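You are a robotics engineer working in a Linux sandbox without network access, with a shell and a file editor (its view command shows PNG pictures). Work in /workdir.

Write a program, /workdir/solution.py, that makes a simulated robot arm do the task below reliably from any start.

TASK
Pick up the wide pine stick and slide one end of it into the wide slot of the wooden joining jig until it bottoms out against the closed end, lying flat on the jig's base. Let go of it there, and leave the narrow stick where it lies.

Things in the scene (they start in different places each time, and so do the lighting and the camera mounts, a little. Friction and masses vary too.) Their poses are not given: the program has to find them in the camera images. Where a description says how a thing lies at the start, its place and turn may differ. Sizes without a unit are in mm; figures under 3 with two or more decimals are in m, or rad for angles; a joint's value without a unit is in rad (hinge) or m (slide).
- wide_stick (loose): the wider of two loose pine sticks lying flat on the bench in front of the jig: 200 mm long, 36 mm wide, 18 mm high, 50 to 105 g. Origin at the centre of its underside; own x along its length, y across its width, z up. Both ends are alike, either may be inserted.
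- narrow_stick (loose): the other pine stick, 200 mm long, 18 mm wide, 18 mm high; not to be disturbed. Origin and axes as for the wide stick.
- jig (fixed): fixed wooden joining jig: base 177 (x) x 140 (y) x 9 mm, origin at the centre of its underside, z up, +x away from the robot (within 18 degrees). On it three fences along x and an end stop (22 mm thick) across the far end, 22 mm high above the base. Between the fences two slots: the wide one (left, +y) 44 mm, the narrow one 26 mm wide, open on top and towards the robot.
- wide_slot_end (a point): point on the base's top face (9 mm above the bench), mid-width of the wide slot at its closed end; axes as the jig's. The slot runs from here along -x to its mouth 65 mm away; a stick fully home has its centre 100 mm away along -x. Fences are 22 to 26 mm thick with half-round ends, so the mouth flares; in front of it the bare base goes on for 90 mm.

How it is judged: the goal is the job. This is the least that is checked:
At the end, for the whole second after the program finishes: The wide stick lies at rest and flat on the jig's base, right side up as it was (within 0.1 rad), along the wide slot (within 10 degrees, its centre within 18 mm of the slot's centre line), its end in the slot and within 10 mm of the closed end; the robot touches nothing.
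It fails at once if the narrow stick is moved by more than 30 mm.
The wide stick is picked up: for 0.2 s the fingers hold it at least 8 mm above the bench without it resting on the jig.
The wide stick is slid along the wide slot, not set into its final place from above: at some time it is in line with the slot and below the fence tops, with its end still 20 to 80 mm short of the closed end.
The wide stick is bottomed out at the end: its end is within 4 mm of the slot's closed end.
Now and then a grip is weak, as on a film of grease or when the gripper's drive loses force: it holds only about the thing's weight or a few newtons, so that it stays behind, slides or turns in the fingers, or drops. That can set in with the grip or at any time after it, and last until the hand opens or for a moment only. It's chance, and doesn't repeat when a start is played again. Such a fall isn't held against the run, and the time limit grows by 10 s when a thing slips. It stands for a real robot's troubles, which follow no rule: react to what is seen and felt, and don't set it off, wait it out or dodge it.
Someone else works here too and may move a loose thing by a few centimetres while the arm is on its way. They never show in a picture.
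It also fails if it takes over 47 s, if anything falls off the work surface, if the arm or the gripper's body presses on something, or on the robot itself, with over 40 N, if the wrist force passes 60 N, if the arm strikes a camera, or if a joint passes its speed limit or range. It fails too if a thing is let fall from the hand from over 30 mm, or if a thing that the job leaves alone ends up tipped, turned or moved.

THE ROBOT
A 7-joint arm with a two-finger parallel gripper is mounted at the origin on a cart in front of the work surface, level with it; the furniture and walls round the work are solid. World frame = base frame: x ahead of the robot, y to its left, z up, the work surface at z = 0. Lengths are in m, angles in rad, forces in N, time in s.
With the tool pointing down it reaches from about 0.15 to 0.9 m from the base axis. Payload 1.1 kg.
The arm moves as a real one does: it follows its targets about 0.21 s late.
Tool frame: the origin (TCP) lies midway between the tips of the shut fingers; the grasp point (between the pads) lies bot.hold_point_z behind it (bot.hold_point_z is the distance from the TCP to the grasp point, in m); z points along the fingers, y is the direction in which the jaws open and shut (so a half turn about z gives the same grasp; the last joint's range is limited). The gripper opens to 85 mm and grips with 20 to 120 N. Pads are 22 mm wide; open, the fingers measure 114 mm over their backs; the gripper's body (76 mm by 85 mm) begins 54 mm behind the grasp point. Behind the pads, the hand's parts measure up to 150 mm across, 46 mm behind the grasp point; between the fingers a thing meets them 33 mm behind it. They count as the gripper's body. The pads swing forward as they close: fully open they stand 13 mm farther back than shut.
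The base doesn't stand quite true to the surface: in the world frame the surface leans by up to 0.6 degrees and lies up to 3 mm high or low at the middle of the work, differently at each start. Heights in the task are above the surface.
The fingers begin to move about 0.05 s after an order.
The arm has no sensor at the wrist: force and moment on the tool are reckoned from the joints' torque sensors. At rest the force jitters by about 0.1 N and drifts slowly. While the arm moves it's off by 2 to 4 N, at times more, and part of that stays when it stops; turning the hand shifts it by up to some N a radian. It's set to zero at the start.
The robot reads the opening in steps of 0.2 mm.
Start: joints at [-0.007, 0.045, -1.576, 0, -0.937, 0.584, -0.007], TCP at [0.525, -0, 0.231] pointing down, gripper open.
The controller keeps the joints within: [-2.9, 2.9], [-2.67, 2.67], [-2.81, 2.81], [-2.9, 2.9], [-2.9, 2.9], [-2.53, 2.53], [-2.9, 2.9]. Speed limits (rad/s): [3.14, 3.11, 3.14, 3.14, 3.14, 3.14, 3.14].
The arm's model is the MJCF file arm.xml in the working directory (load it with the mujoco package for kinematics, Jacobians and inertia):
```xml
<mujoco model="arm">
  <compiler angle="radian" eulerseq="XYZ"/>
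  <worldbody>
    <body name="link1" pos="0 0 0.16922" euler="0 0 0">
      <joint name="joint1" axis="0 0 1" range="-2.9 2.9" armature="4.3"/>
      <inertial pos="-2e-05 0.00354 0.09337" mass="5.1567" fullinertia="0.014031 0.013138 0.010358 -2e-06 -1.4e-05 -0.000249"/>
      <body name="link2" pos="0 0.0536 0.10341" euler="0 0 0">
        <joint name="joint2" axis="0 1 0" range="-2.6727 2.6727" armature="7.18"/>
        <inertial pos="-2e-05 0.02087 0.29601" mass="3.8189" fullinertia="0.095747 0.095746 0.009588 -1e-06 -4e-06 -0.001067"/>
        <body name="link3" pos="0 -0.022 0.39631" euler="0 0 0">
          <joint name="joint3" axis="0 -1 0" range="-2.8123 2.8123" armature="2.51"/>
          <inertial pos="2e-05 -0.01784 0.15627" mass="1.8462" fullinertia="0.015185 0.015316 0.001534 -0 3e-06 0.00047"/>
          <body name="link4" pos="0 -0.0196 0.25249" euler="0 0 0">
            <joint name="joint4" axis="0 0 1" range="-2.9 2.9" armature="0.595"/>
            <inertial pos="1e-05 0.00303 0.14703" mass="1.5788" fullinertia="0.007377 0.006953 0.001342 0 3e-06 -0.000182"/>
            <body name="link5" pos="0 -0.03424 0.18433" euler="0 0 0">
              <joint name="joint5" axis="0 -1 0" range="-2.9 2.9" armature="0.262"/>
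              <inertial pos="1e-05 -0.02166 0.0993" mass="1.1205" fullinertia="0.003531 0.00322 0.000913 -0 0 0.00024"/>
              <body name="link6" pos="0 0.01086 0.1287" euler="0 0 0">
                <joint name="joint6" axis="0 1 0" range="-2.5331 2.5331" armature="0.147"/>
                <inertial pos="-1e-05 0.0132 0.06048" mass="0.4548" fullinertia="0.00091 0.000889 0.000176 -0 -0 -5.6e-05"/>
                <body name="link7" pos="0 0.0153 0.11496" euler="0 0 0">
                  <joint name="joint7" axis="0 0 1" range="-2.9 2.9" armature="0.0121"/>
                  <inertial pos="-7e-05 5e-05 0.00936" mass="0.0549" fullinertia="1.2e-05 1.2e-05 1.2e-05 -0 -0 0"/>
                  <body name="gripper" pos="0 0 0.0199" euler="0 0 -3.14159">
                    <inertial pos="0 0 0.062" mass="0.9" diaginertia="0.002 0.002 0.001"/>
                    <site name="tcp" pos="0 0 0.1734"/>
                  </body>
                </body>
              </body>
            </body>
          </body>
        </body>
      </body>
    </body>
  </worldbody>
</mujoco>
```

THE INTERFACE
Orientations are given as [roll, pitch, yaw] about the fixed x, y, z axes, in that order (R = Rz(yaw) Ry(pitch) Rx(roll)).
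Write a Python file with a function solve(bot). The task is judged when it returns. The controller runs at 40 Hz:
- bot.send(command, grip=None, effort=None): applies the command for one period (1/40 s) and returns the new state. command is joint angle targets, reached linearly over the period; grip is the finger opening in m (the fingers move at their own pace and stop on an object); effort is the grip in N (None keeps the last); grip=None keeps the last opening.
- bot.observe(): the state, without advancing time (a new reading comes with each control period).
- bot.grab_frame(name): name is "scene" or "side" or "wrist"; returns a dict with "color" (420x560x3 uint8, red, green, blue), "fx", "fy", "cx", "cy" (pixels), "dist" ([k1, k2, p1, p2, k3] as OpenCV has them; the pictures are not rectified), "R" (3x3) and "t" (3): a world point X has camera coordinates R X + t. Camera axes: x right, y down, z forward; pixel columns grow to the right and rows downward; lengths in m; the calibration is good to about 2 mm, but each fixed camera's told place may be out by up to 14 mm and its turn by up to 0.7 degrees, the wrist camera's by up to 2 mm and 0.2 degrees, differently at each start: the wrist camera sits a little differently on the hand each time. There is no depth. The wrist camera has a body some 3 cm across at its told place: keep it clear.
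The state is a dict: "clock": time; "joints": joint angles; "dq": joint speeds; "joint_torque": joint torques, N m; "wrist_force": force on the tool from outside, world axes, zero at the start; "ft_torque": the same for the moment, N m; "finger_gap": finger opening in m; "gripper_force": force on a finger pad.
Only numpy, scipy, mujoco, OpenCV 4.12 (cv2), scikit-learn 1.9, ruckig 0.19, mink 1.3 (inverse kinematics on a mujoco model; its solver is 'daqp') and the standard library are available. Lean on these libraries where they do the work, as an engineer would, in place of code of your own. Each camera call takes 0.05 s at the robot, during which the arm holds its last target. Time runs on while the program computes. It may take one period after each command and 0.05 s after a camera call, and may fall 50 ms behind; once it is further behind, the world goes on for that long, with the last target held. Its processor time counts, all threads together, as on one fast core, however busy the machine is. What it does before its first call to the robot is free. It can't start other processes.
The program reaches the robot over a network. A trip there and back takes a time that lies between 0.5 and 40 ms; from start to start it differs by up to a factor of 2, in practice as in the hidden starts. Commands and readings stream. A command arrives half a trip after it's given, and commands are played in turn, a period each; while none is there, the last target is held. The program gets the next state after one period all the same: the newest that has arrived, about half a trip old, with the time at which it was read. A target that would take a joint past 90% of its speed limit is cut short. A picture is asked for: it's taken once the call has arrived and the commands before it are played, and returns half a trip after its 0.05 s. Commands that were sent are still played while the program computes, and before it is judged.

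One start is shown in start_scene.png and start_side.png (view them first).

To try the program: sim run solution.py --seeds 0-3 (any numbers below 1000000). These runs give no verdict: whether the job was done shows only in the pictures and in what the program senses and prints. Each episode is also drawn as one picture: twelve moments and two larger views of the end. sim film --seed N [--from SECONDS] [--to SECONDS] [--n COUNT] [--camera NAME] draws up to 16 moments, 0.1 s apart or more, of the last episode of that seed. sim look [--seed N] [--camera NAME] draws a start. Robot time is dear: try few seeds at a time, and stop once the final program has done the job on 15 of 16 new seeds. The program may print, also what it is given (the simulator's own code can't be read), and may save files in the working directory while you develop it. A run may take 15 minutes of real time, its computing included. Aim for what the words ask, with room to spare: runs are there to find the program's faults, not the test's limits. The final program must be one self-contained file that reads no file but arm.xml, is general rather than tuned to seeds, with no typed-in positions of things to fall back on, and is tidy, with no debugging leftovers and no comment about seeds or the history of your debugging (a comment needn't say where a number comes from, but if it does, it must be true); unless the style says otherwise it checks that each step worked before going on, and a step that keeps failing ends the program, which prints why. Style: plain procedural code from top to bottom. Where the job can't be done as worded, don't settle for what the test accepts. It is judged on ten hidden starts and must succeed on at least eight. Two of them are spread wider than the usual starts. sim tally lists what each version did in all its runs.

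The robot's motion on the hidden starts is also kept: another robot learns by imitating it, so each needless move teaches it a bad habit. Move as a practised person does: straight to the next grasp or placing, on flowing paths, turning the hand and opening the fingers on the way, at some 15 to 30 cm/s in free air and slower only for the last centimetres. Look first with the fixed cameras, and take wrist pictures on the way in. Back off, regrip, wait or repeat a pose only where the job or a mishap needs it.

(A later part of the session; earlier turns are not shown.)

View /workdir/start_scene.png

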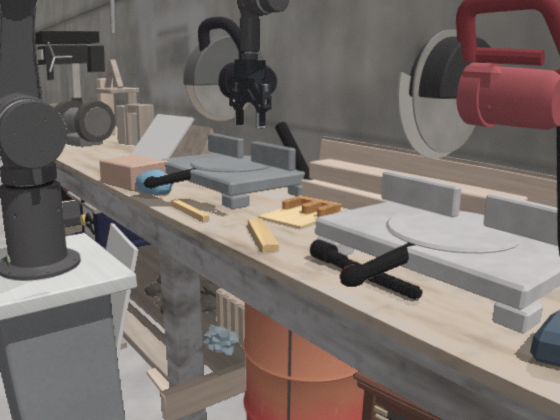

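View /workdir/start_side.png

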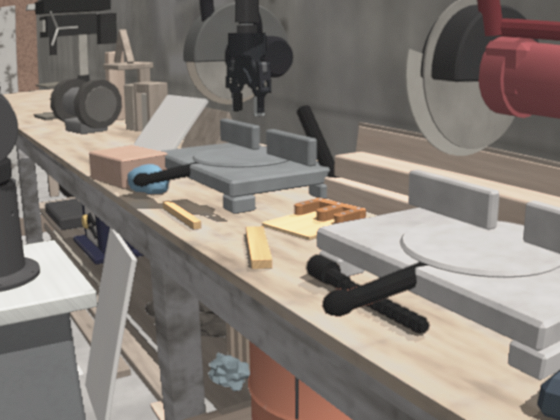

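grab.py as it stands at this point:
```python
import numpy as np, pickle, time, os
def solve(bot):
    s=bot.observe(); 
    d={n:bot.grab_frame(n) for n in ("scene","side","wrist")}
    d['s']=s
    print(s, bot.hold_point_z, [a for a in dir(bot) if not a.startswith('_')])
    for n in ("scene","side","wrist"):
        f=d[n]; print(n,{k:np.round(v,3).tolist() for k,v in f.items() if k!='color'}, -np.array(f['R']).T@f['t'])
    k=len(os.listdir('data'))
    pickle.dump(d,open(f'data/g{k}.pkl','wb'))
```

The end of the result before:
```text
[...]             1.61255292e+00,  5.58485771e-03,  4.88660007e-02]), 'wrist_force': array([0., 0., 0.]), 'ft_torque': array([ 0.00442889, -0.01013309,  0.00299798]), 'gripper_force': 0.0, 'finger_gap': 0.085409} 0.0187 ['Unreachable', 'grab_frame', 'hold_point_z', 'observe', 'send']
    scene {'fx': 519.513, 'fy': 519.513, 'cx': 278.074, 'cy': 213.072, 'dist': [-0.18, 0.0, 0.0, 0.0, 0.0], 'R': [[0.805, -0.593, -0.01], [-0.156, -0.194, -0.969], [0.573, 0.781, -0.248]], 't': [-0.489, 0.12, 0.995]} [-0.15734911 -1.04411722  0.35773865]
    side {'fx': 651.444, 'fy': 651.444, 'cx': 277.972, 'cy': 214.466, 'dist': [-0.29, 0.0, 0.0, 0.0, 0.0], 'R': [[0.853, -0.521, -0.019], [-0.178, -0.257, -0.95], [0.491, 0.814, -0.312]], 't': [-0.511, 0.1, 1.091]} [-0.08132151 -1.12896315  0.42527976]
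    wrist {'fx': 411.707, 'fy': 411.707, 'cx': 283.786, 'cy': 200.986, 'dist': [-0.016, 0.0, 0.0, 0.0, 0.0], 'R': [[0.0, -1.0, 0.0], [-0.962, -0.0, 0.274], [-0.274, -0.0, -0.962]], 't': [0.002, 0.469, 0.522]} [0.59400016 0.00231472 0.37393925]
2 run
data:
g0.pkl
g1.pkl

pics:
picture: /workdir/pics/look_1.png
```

```bash
cd /workdir; cat > grab.py <<'E'
import numpy as np, pickle, time, os
def solve(bot):
    s=bot.observe(); 
    d={n:bot.grab_frame(n) for n in ("scene","side","wrist")}
    d['s']=s
    k=len(os.listdir('data'))
    pickle.dump(d,open(f'data/g{k}.pkl','wb'))
E
sim run grab.py --seeds 2-11 | tail -3; cat > mont.py <<'E'
import pickle,cv2,numpy as np
D=[pickle.load(open(f'data/g{k}.pkl','rb')) for k in range(12)]
for n in ('wrist','side','scene'):
    ims=[d[n]['color'] for d in D]
    if n!='wrist': ims=[cv2.resize(i[130:340,120:400],None,fx=2,fy=2,interpolation=cv2.INTER_CUBIC) for i in ims]
    cv2.imwrite(f'pics/m_{n}.png',np.vstack([np.hstack(ims[i*3:i*3+3]) for i in range(4)])[:,:,::-1])
E
python mont.py
```

View /workdir/pics/m_wrist.png

View /workdir/pics/m_side.png

```text
seed 11: ran (1.55 s)
  peaks (forces smoothed over 0.04 s; joint_speed as a share of its limit): {'wrist_N': 0.05, 'joint_speed': 0.0}
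10 run
```

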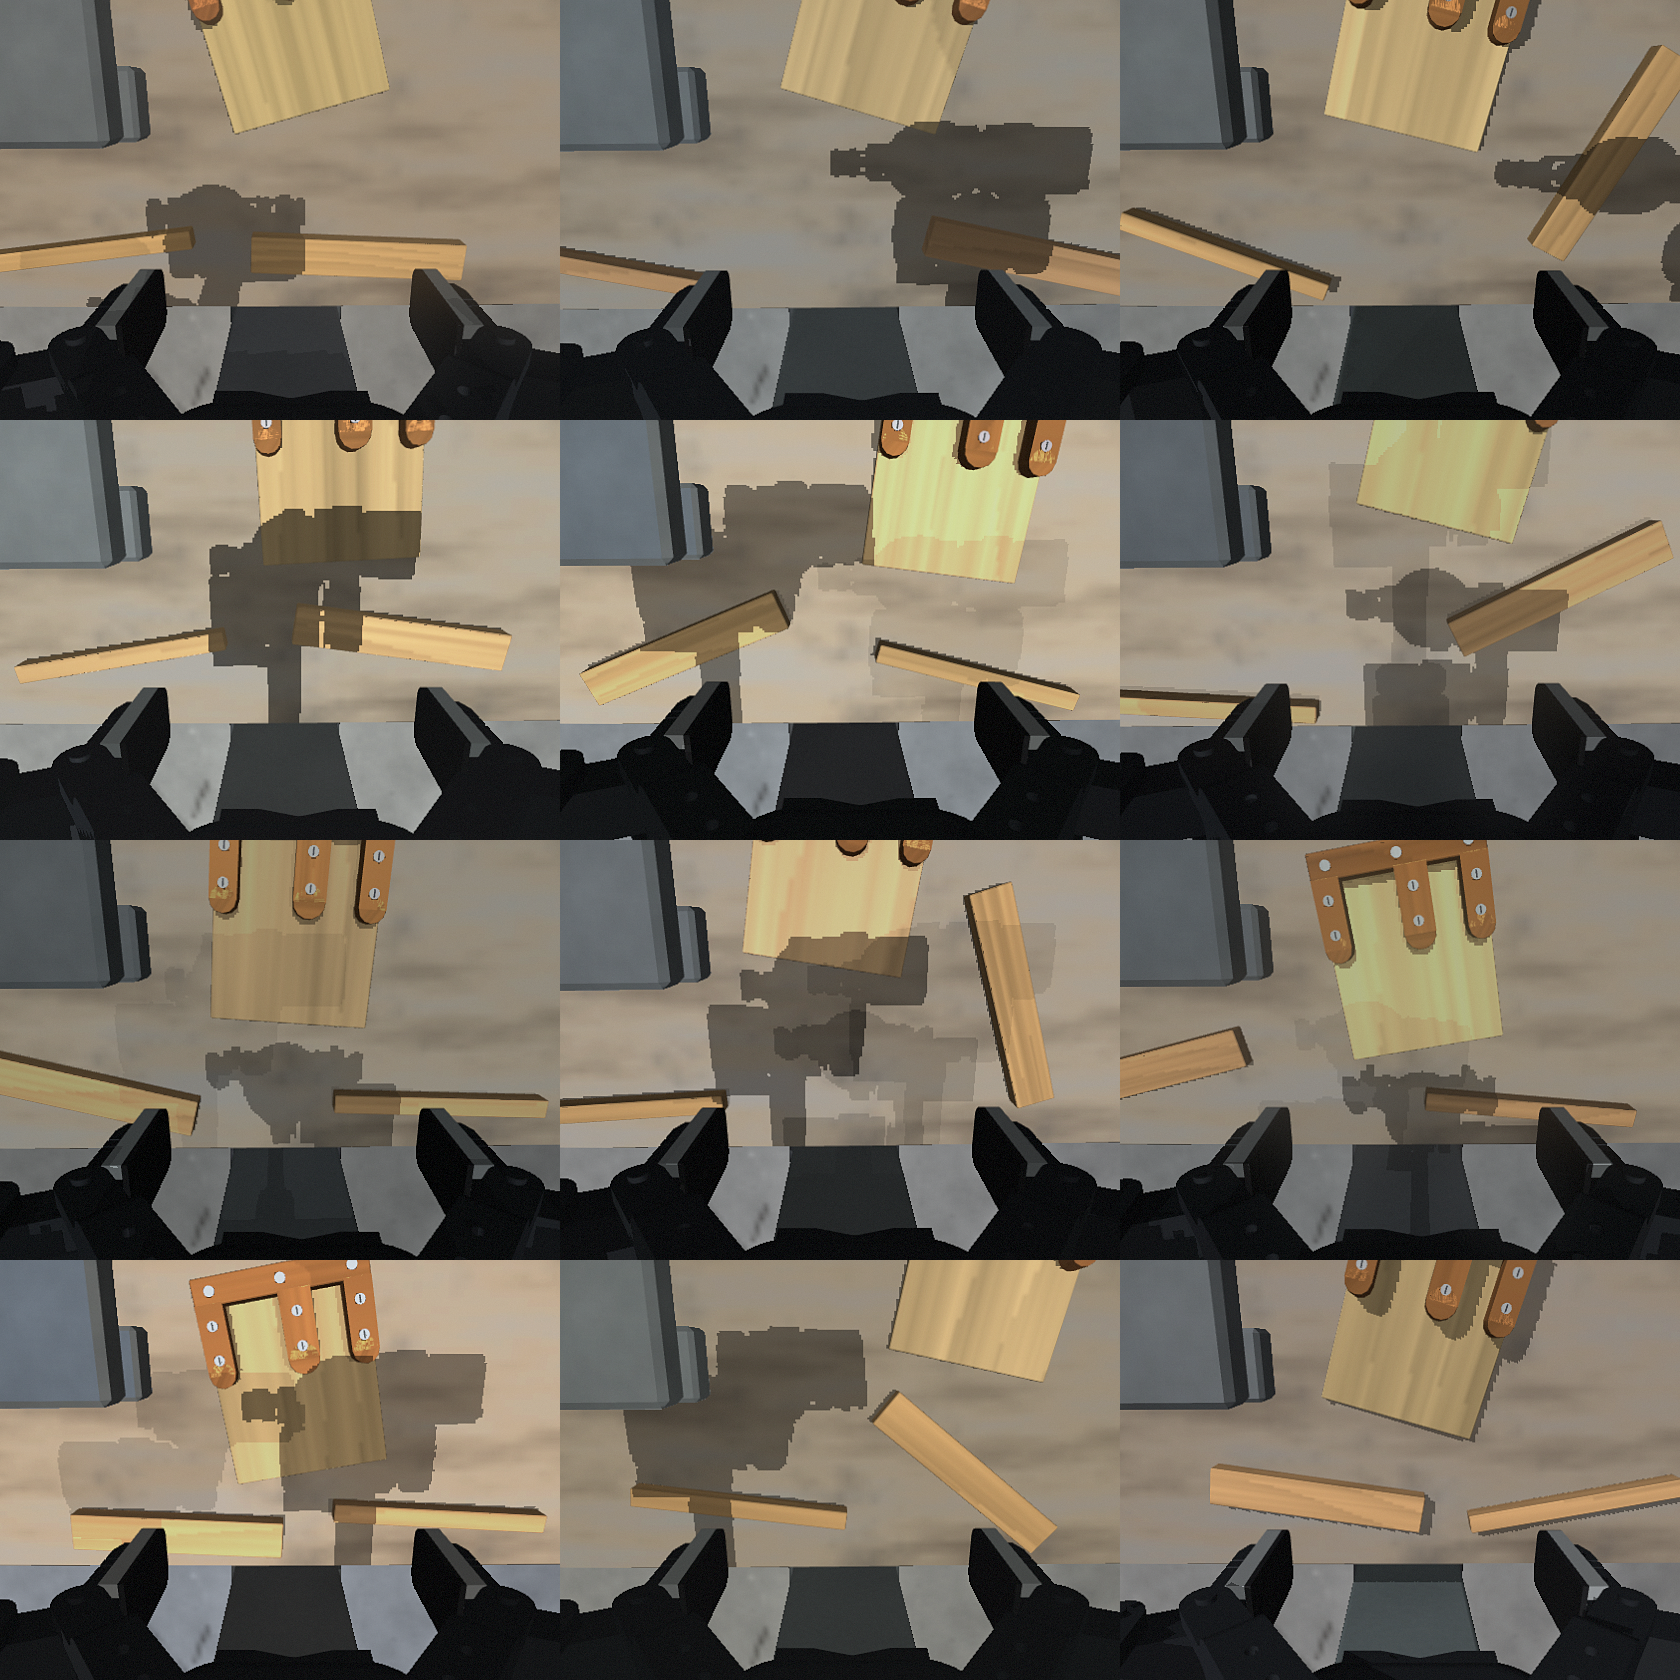

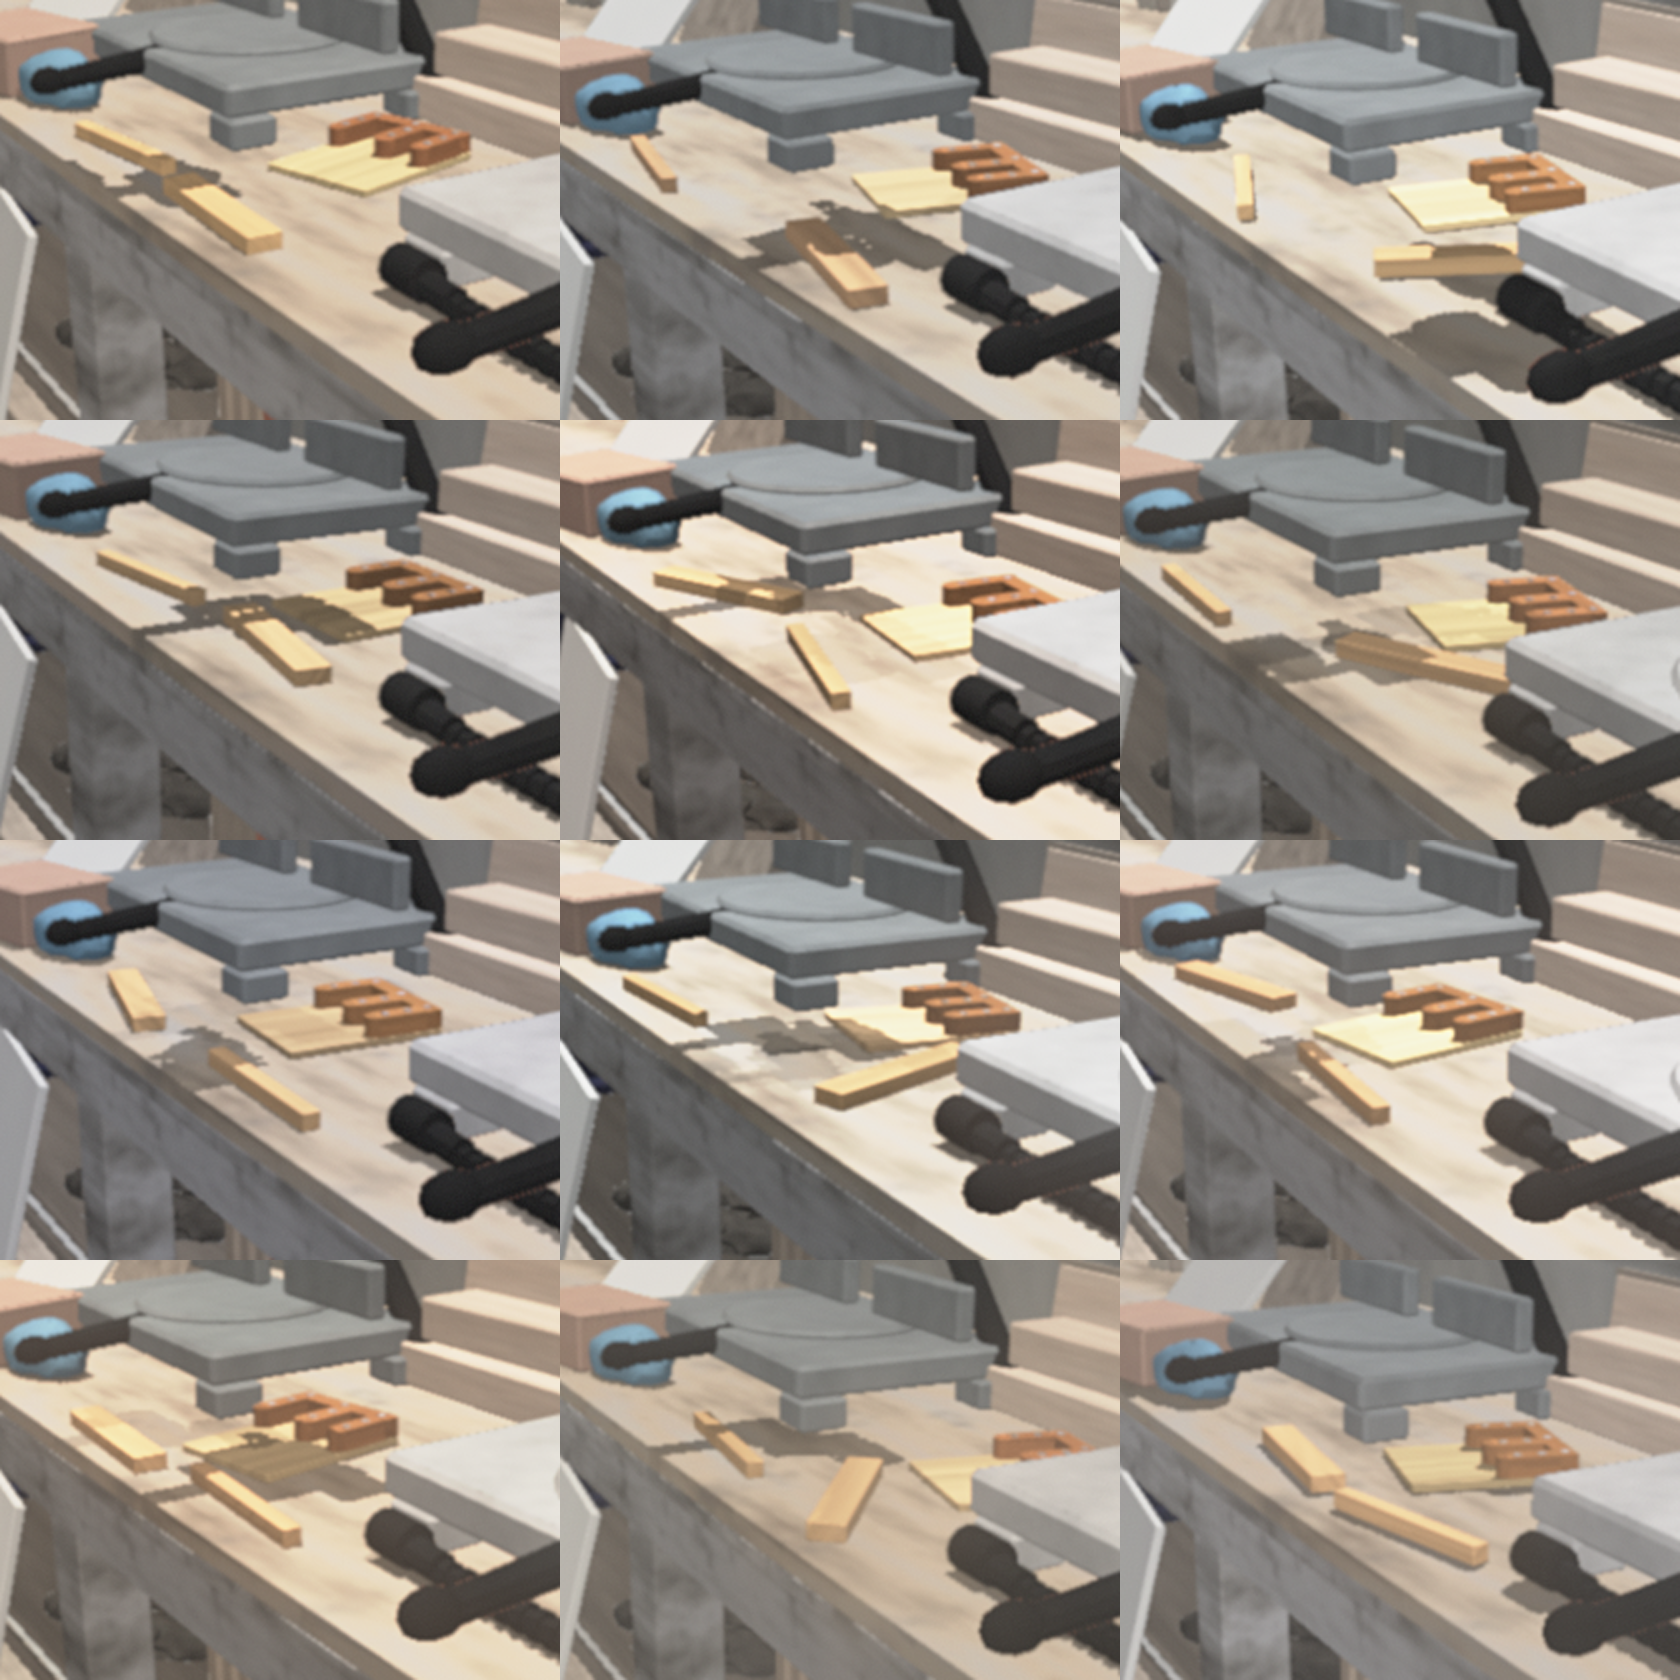

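```bash
cd /workdir; cat > mont2.py <<'E'
import pickle,cv2,numpy as np
D=[pickle.load(open(f'data/g{k}.pkl','rb')) for k in range(12)]
def f(i):
    i=i.astype(np.float32)+4
    s=np.log(i[...,0]/i[...,2]); return cv2.applyColorMap(np.clip(s/1.4*255,0,255).astype(np.uint8),cv2.COLORMAP_TURBO)
for n in ('wrist','side'):
    ims=[f(d[n]['color']) for d in D]
    if n!='wrist': ims=[cv2.resize(i[130:340,120:400],None,fx=2,fy=2,interpolation=cv2.INTER_CUBIC) for i in ims]
    cv2.imwrite(f'pics/s_{n}.png',np.vstack([np.hstack(ims[i*3:i*3+3]) for i in range(4)]))
E
python mont2.py
```

View /workdir/pics/s_wrist.png

View /workdir/pics/s_side.png

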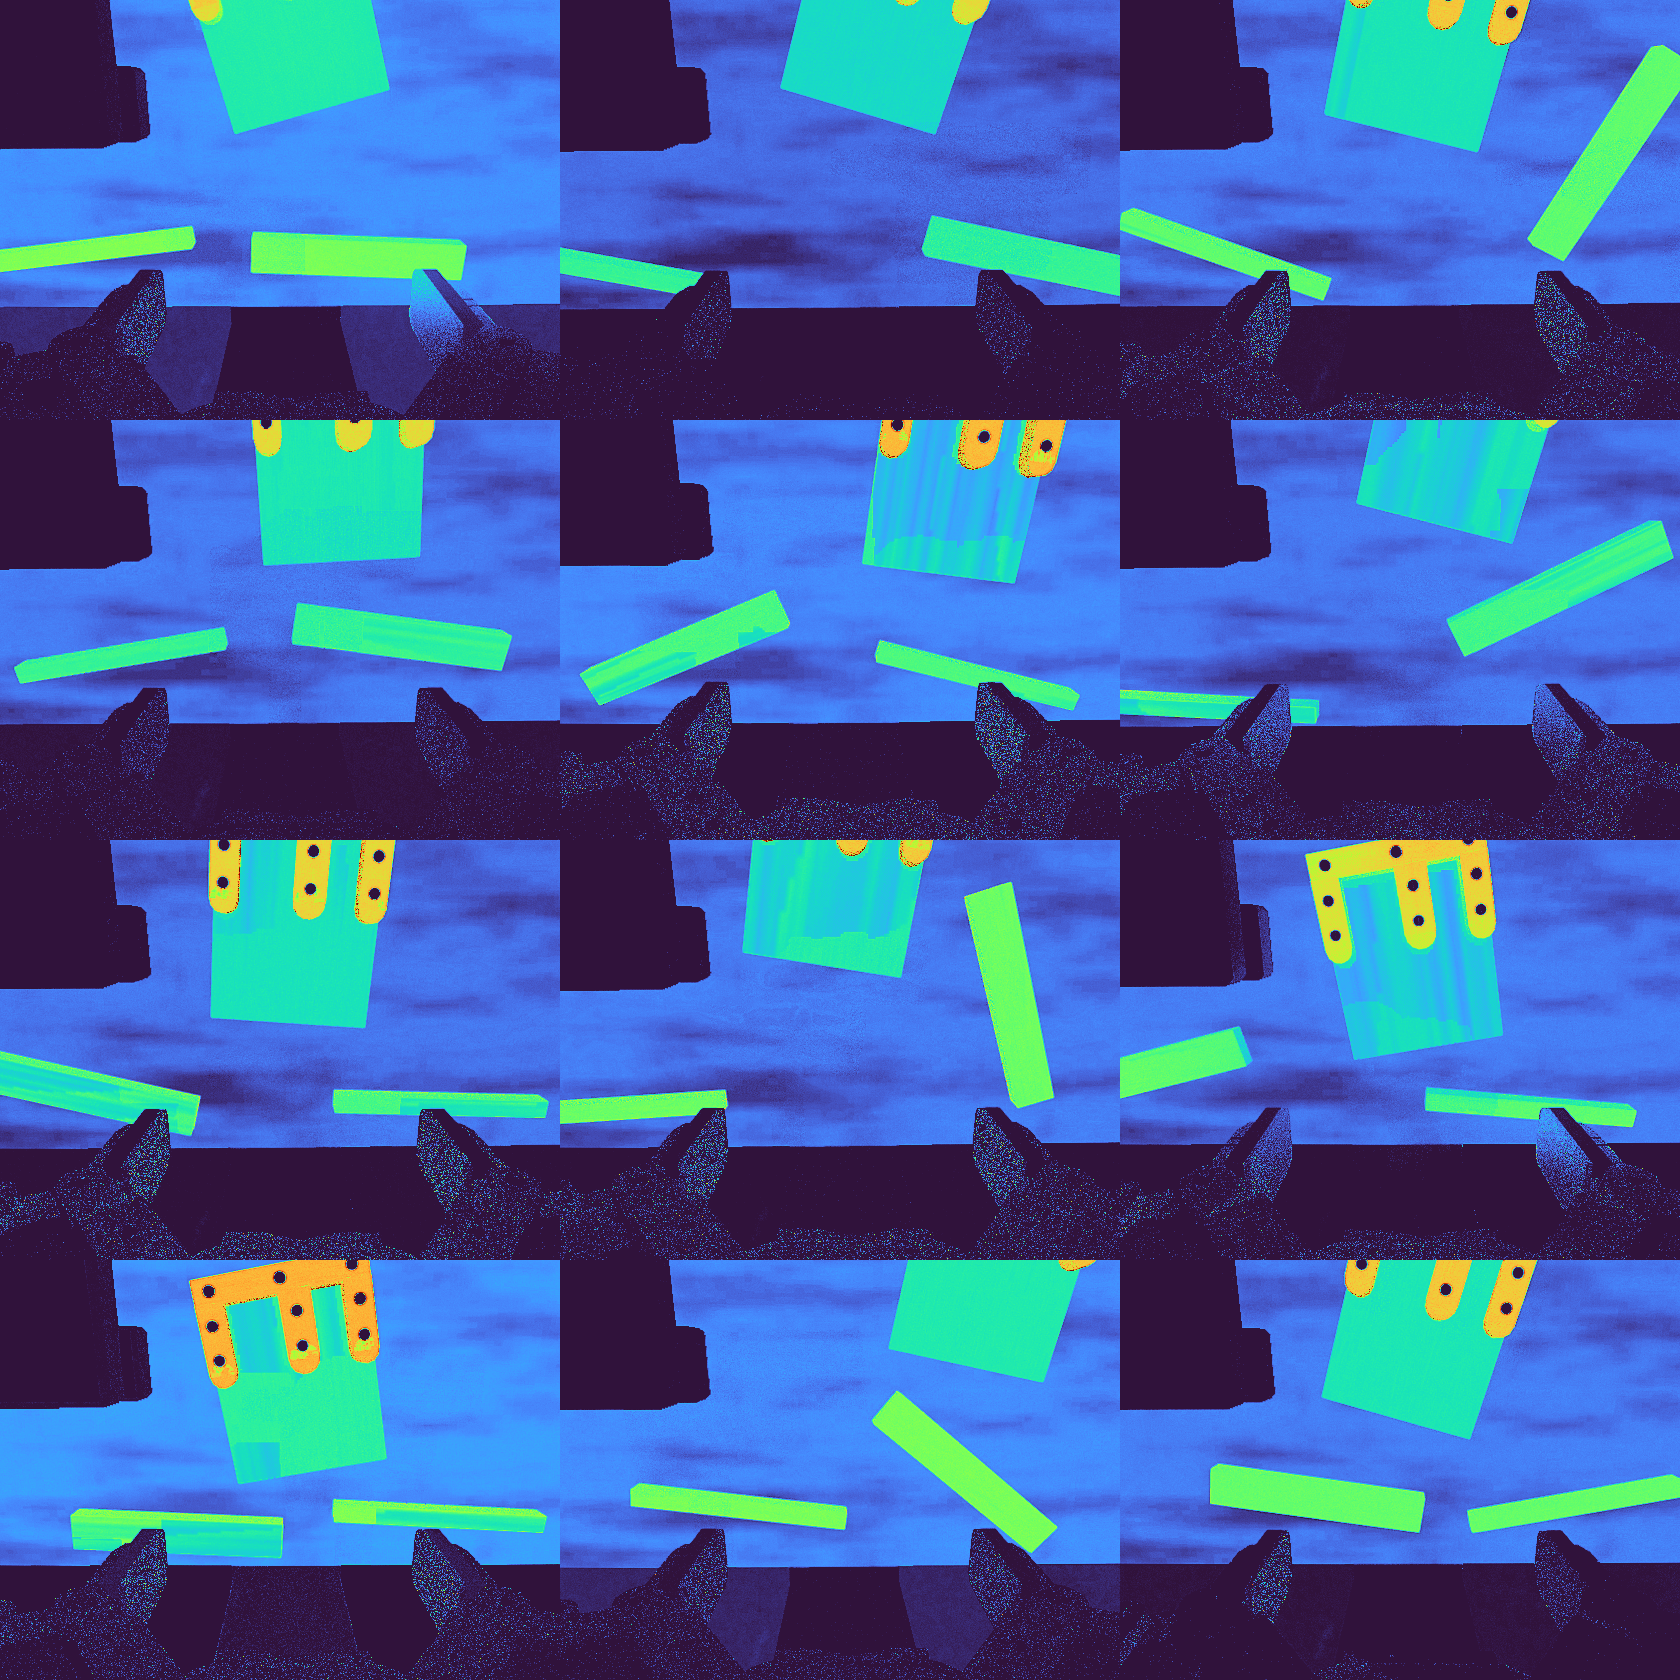

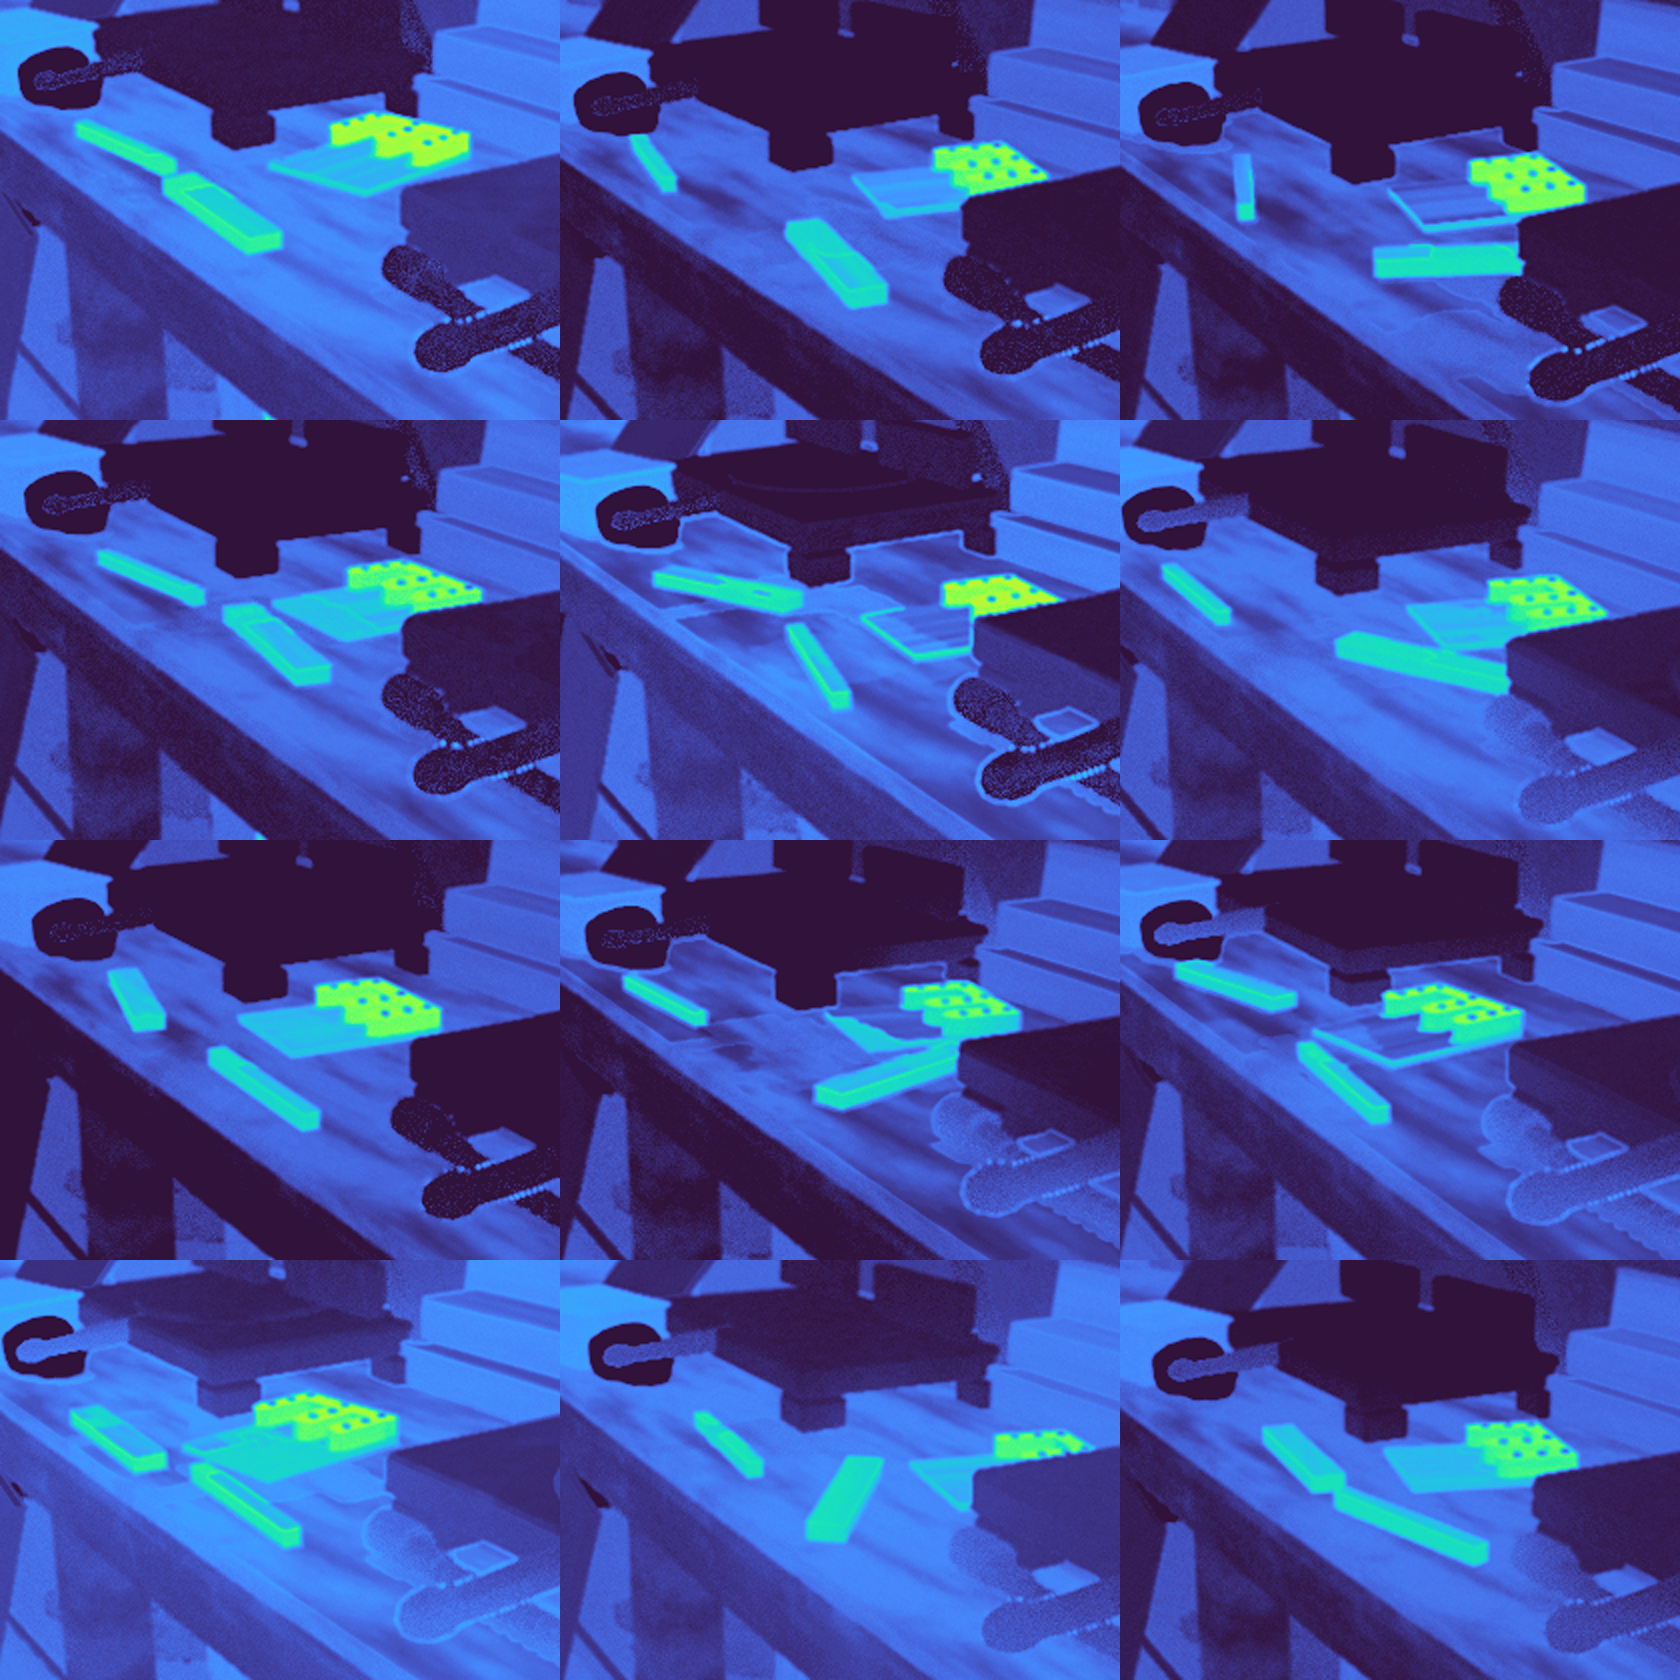

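```bash
cd /workdir; cat > mont3.py <<'E'
import pickle,cv2,numpy as np
D=[pickle.load(open(f'data/g{k}.pkl','rb')) for k in range(12)]
X,Y=np.meshgrid(np.arange(.85,.3,-.002),np.arange(.45,-.45,-.002),indexing='ij')
def top(f,z):
    P=np.stack([X,Y,0*X+z],-1)@np.array(f['R']).T+f['t']; n=P[...,:2]/P[...,2:]
    n=n*(1+f['dist'][0]*(n**2).sum(-1,keepdims=True))
    m=(n*[f['fx'],f['fy']]+[f['cx'],f['cy']]).astype(np.float32)
    return cv2.remap(f['color'],m,None,cv2.INTER_LINEAR)
cv2.imwrite('pics/top.png',np.vstack([np.hstack([top(D[k][n],.009) for n in('wrist','side','scene')]) for k in (0,2,4,7,9,10)])[:,:,::-1])
rows=[]
for k in range(12):
    row=[]
    for n in ('wrist','side','scene'):
        t=top(D[k][n],.009)[40:230,80:370].reshape(-1,3).astype(float); t=t[t[:,0]>40]
        L=np.log(t+4); H,_,_=np.histogram2d(L[:,0]-L[:,1],L[:,1]-L[:,2],bins=(140,140),range=((-.1,.6),(0,.7)))
        im=cv2.resize(cv2.applyColorMap(np.clip(np.log1p(H)*45,0,255).astype(np.uint8),cv2.COLORMAP_TURBO),None,fx=2,fy=2,interpolation=0)
        im[::40]=90; im[:,::40]=90; row.append(im)
    rows.append(np.hstack(row))
cv2.imwrite('pics/hist.png',np.vstack([np.hstack(rows[i:i+2]) for i in range(0,12,2)]))
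for k in range(12): print(k,[ (D[k][n]['color'].reshape(-1,3).max(0), np.percentile(D[k][n]['color'][...,0],99)) for n in ('wrist','side')], D[k]['wrist']['color'][340,100],D[k]['wrist']['color'][310,145])
E
python mont3.py
```

View /workdir/pics/top.png

View /workdir/pics/hist.png

```text
0 [(array([229, 189, 166], dtype=uint8), np.float64(205.0)), (array([247, 233, 227], dtype=uint8), np.float64(232.0))] [19 20 19] [ 9 11  9]
1 [(array([226, 185, 166], dtype=uint8), np.float64(194.0)), (array([247, 246, 246], dtype=uint8), np.float64(241.0))] [14 14 17] [19 18 17]
2 [(array([232, 201, 161], dtype=uint8), np.float64(206.0)), (array([251, 247, 245], dtype=uint8), np.float64(241.0))] [12 12 15] [7 8 7]
3 [(array([255, 235, 241], dtype=uint8), np.float64(230.0)), (array([247, 235, 234], dtype=uint8), np.float64(231.0))] [20 20 21] [13 16 15]
4 [(array([242, 248, 248], dtype=uint8), np.float64(213.0)), (array([253, 250, 249], dtype=uint8), np.float64(246.0))] [10 11 15] [8 6 2]
5 [(array([204, 197, 172], dtype=uint8), np.float64(187.0)), (array([246, 240, 239], dtype=uint8), np.float64(234.0))] [18 19 16] [14 13 14]
6 [(array([187, 187, 189], dtype=uint8), np.float64(167.0)), (array([243, 239, 240], dtype=uint8), np.float64(233.0))] [ 7  9 11] [ 4 10  9]
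7 [(array([225, 212, 174], dtype=uint8), np.float64(209.0)), (array([254, 250, 250], dtype=uint8), np.float64(243.0))] [13  9 18] [0 0 0]
8 [(array([204, 194, 196], dtype=uint8), np.float64(180.0)), (array([254, 250, 246], dtype=uint8), np.float64(245.0))] [19 24 21] [26 25 23]
9 [(array([241, 247, 255], dtype=uint8), np.float64(213.0)), (array([252, 252, 250], dtype=uint8), np.float64(246.0))] [10 13 14] [10 10 10]
10 [(array([224, 193, 155], dtype=uint8), np.float64(209.0)), (array([242, 236, 233], dtype=uint8), np.float64(227.0))] [17 15 16] [19 19 20]
11 [(array([224, 181, 190], dtype=uint8), np.float64(204.0)), (array([243, 232, 229], dtype=uint8), np.float64(226.0))] [22 23 28] [11  7  9]
```

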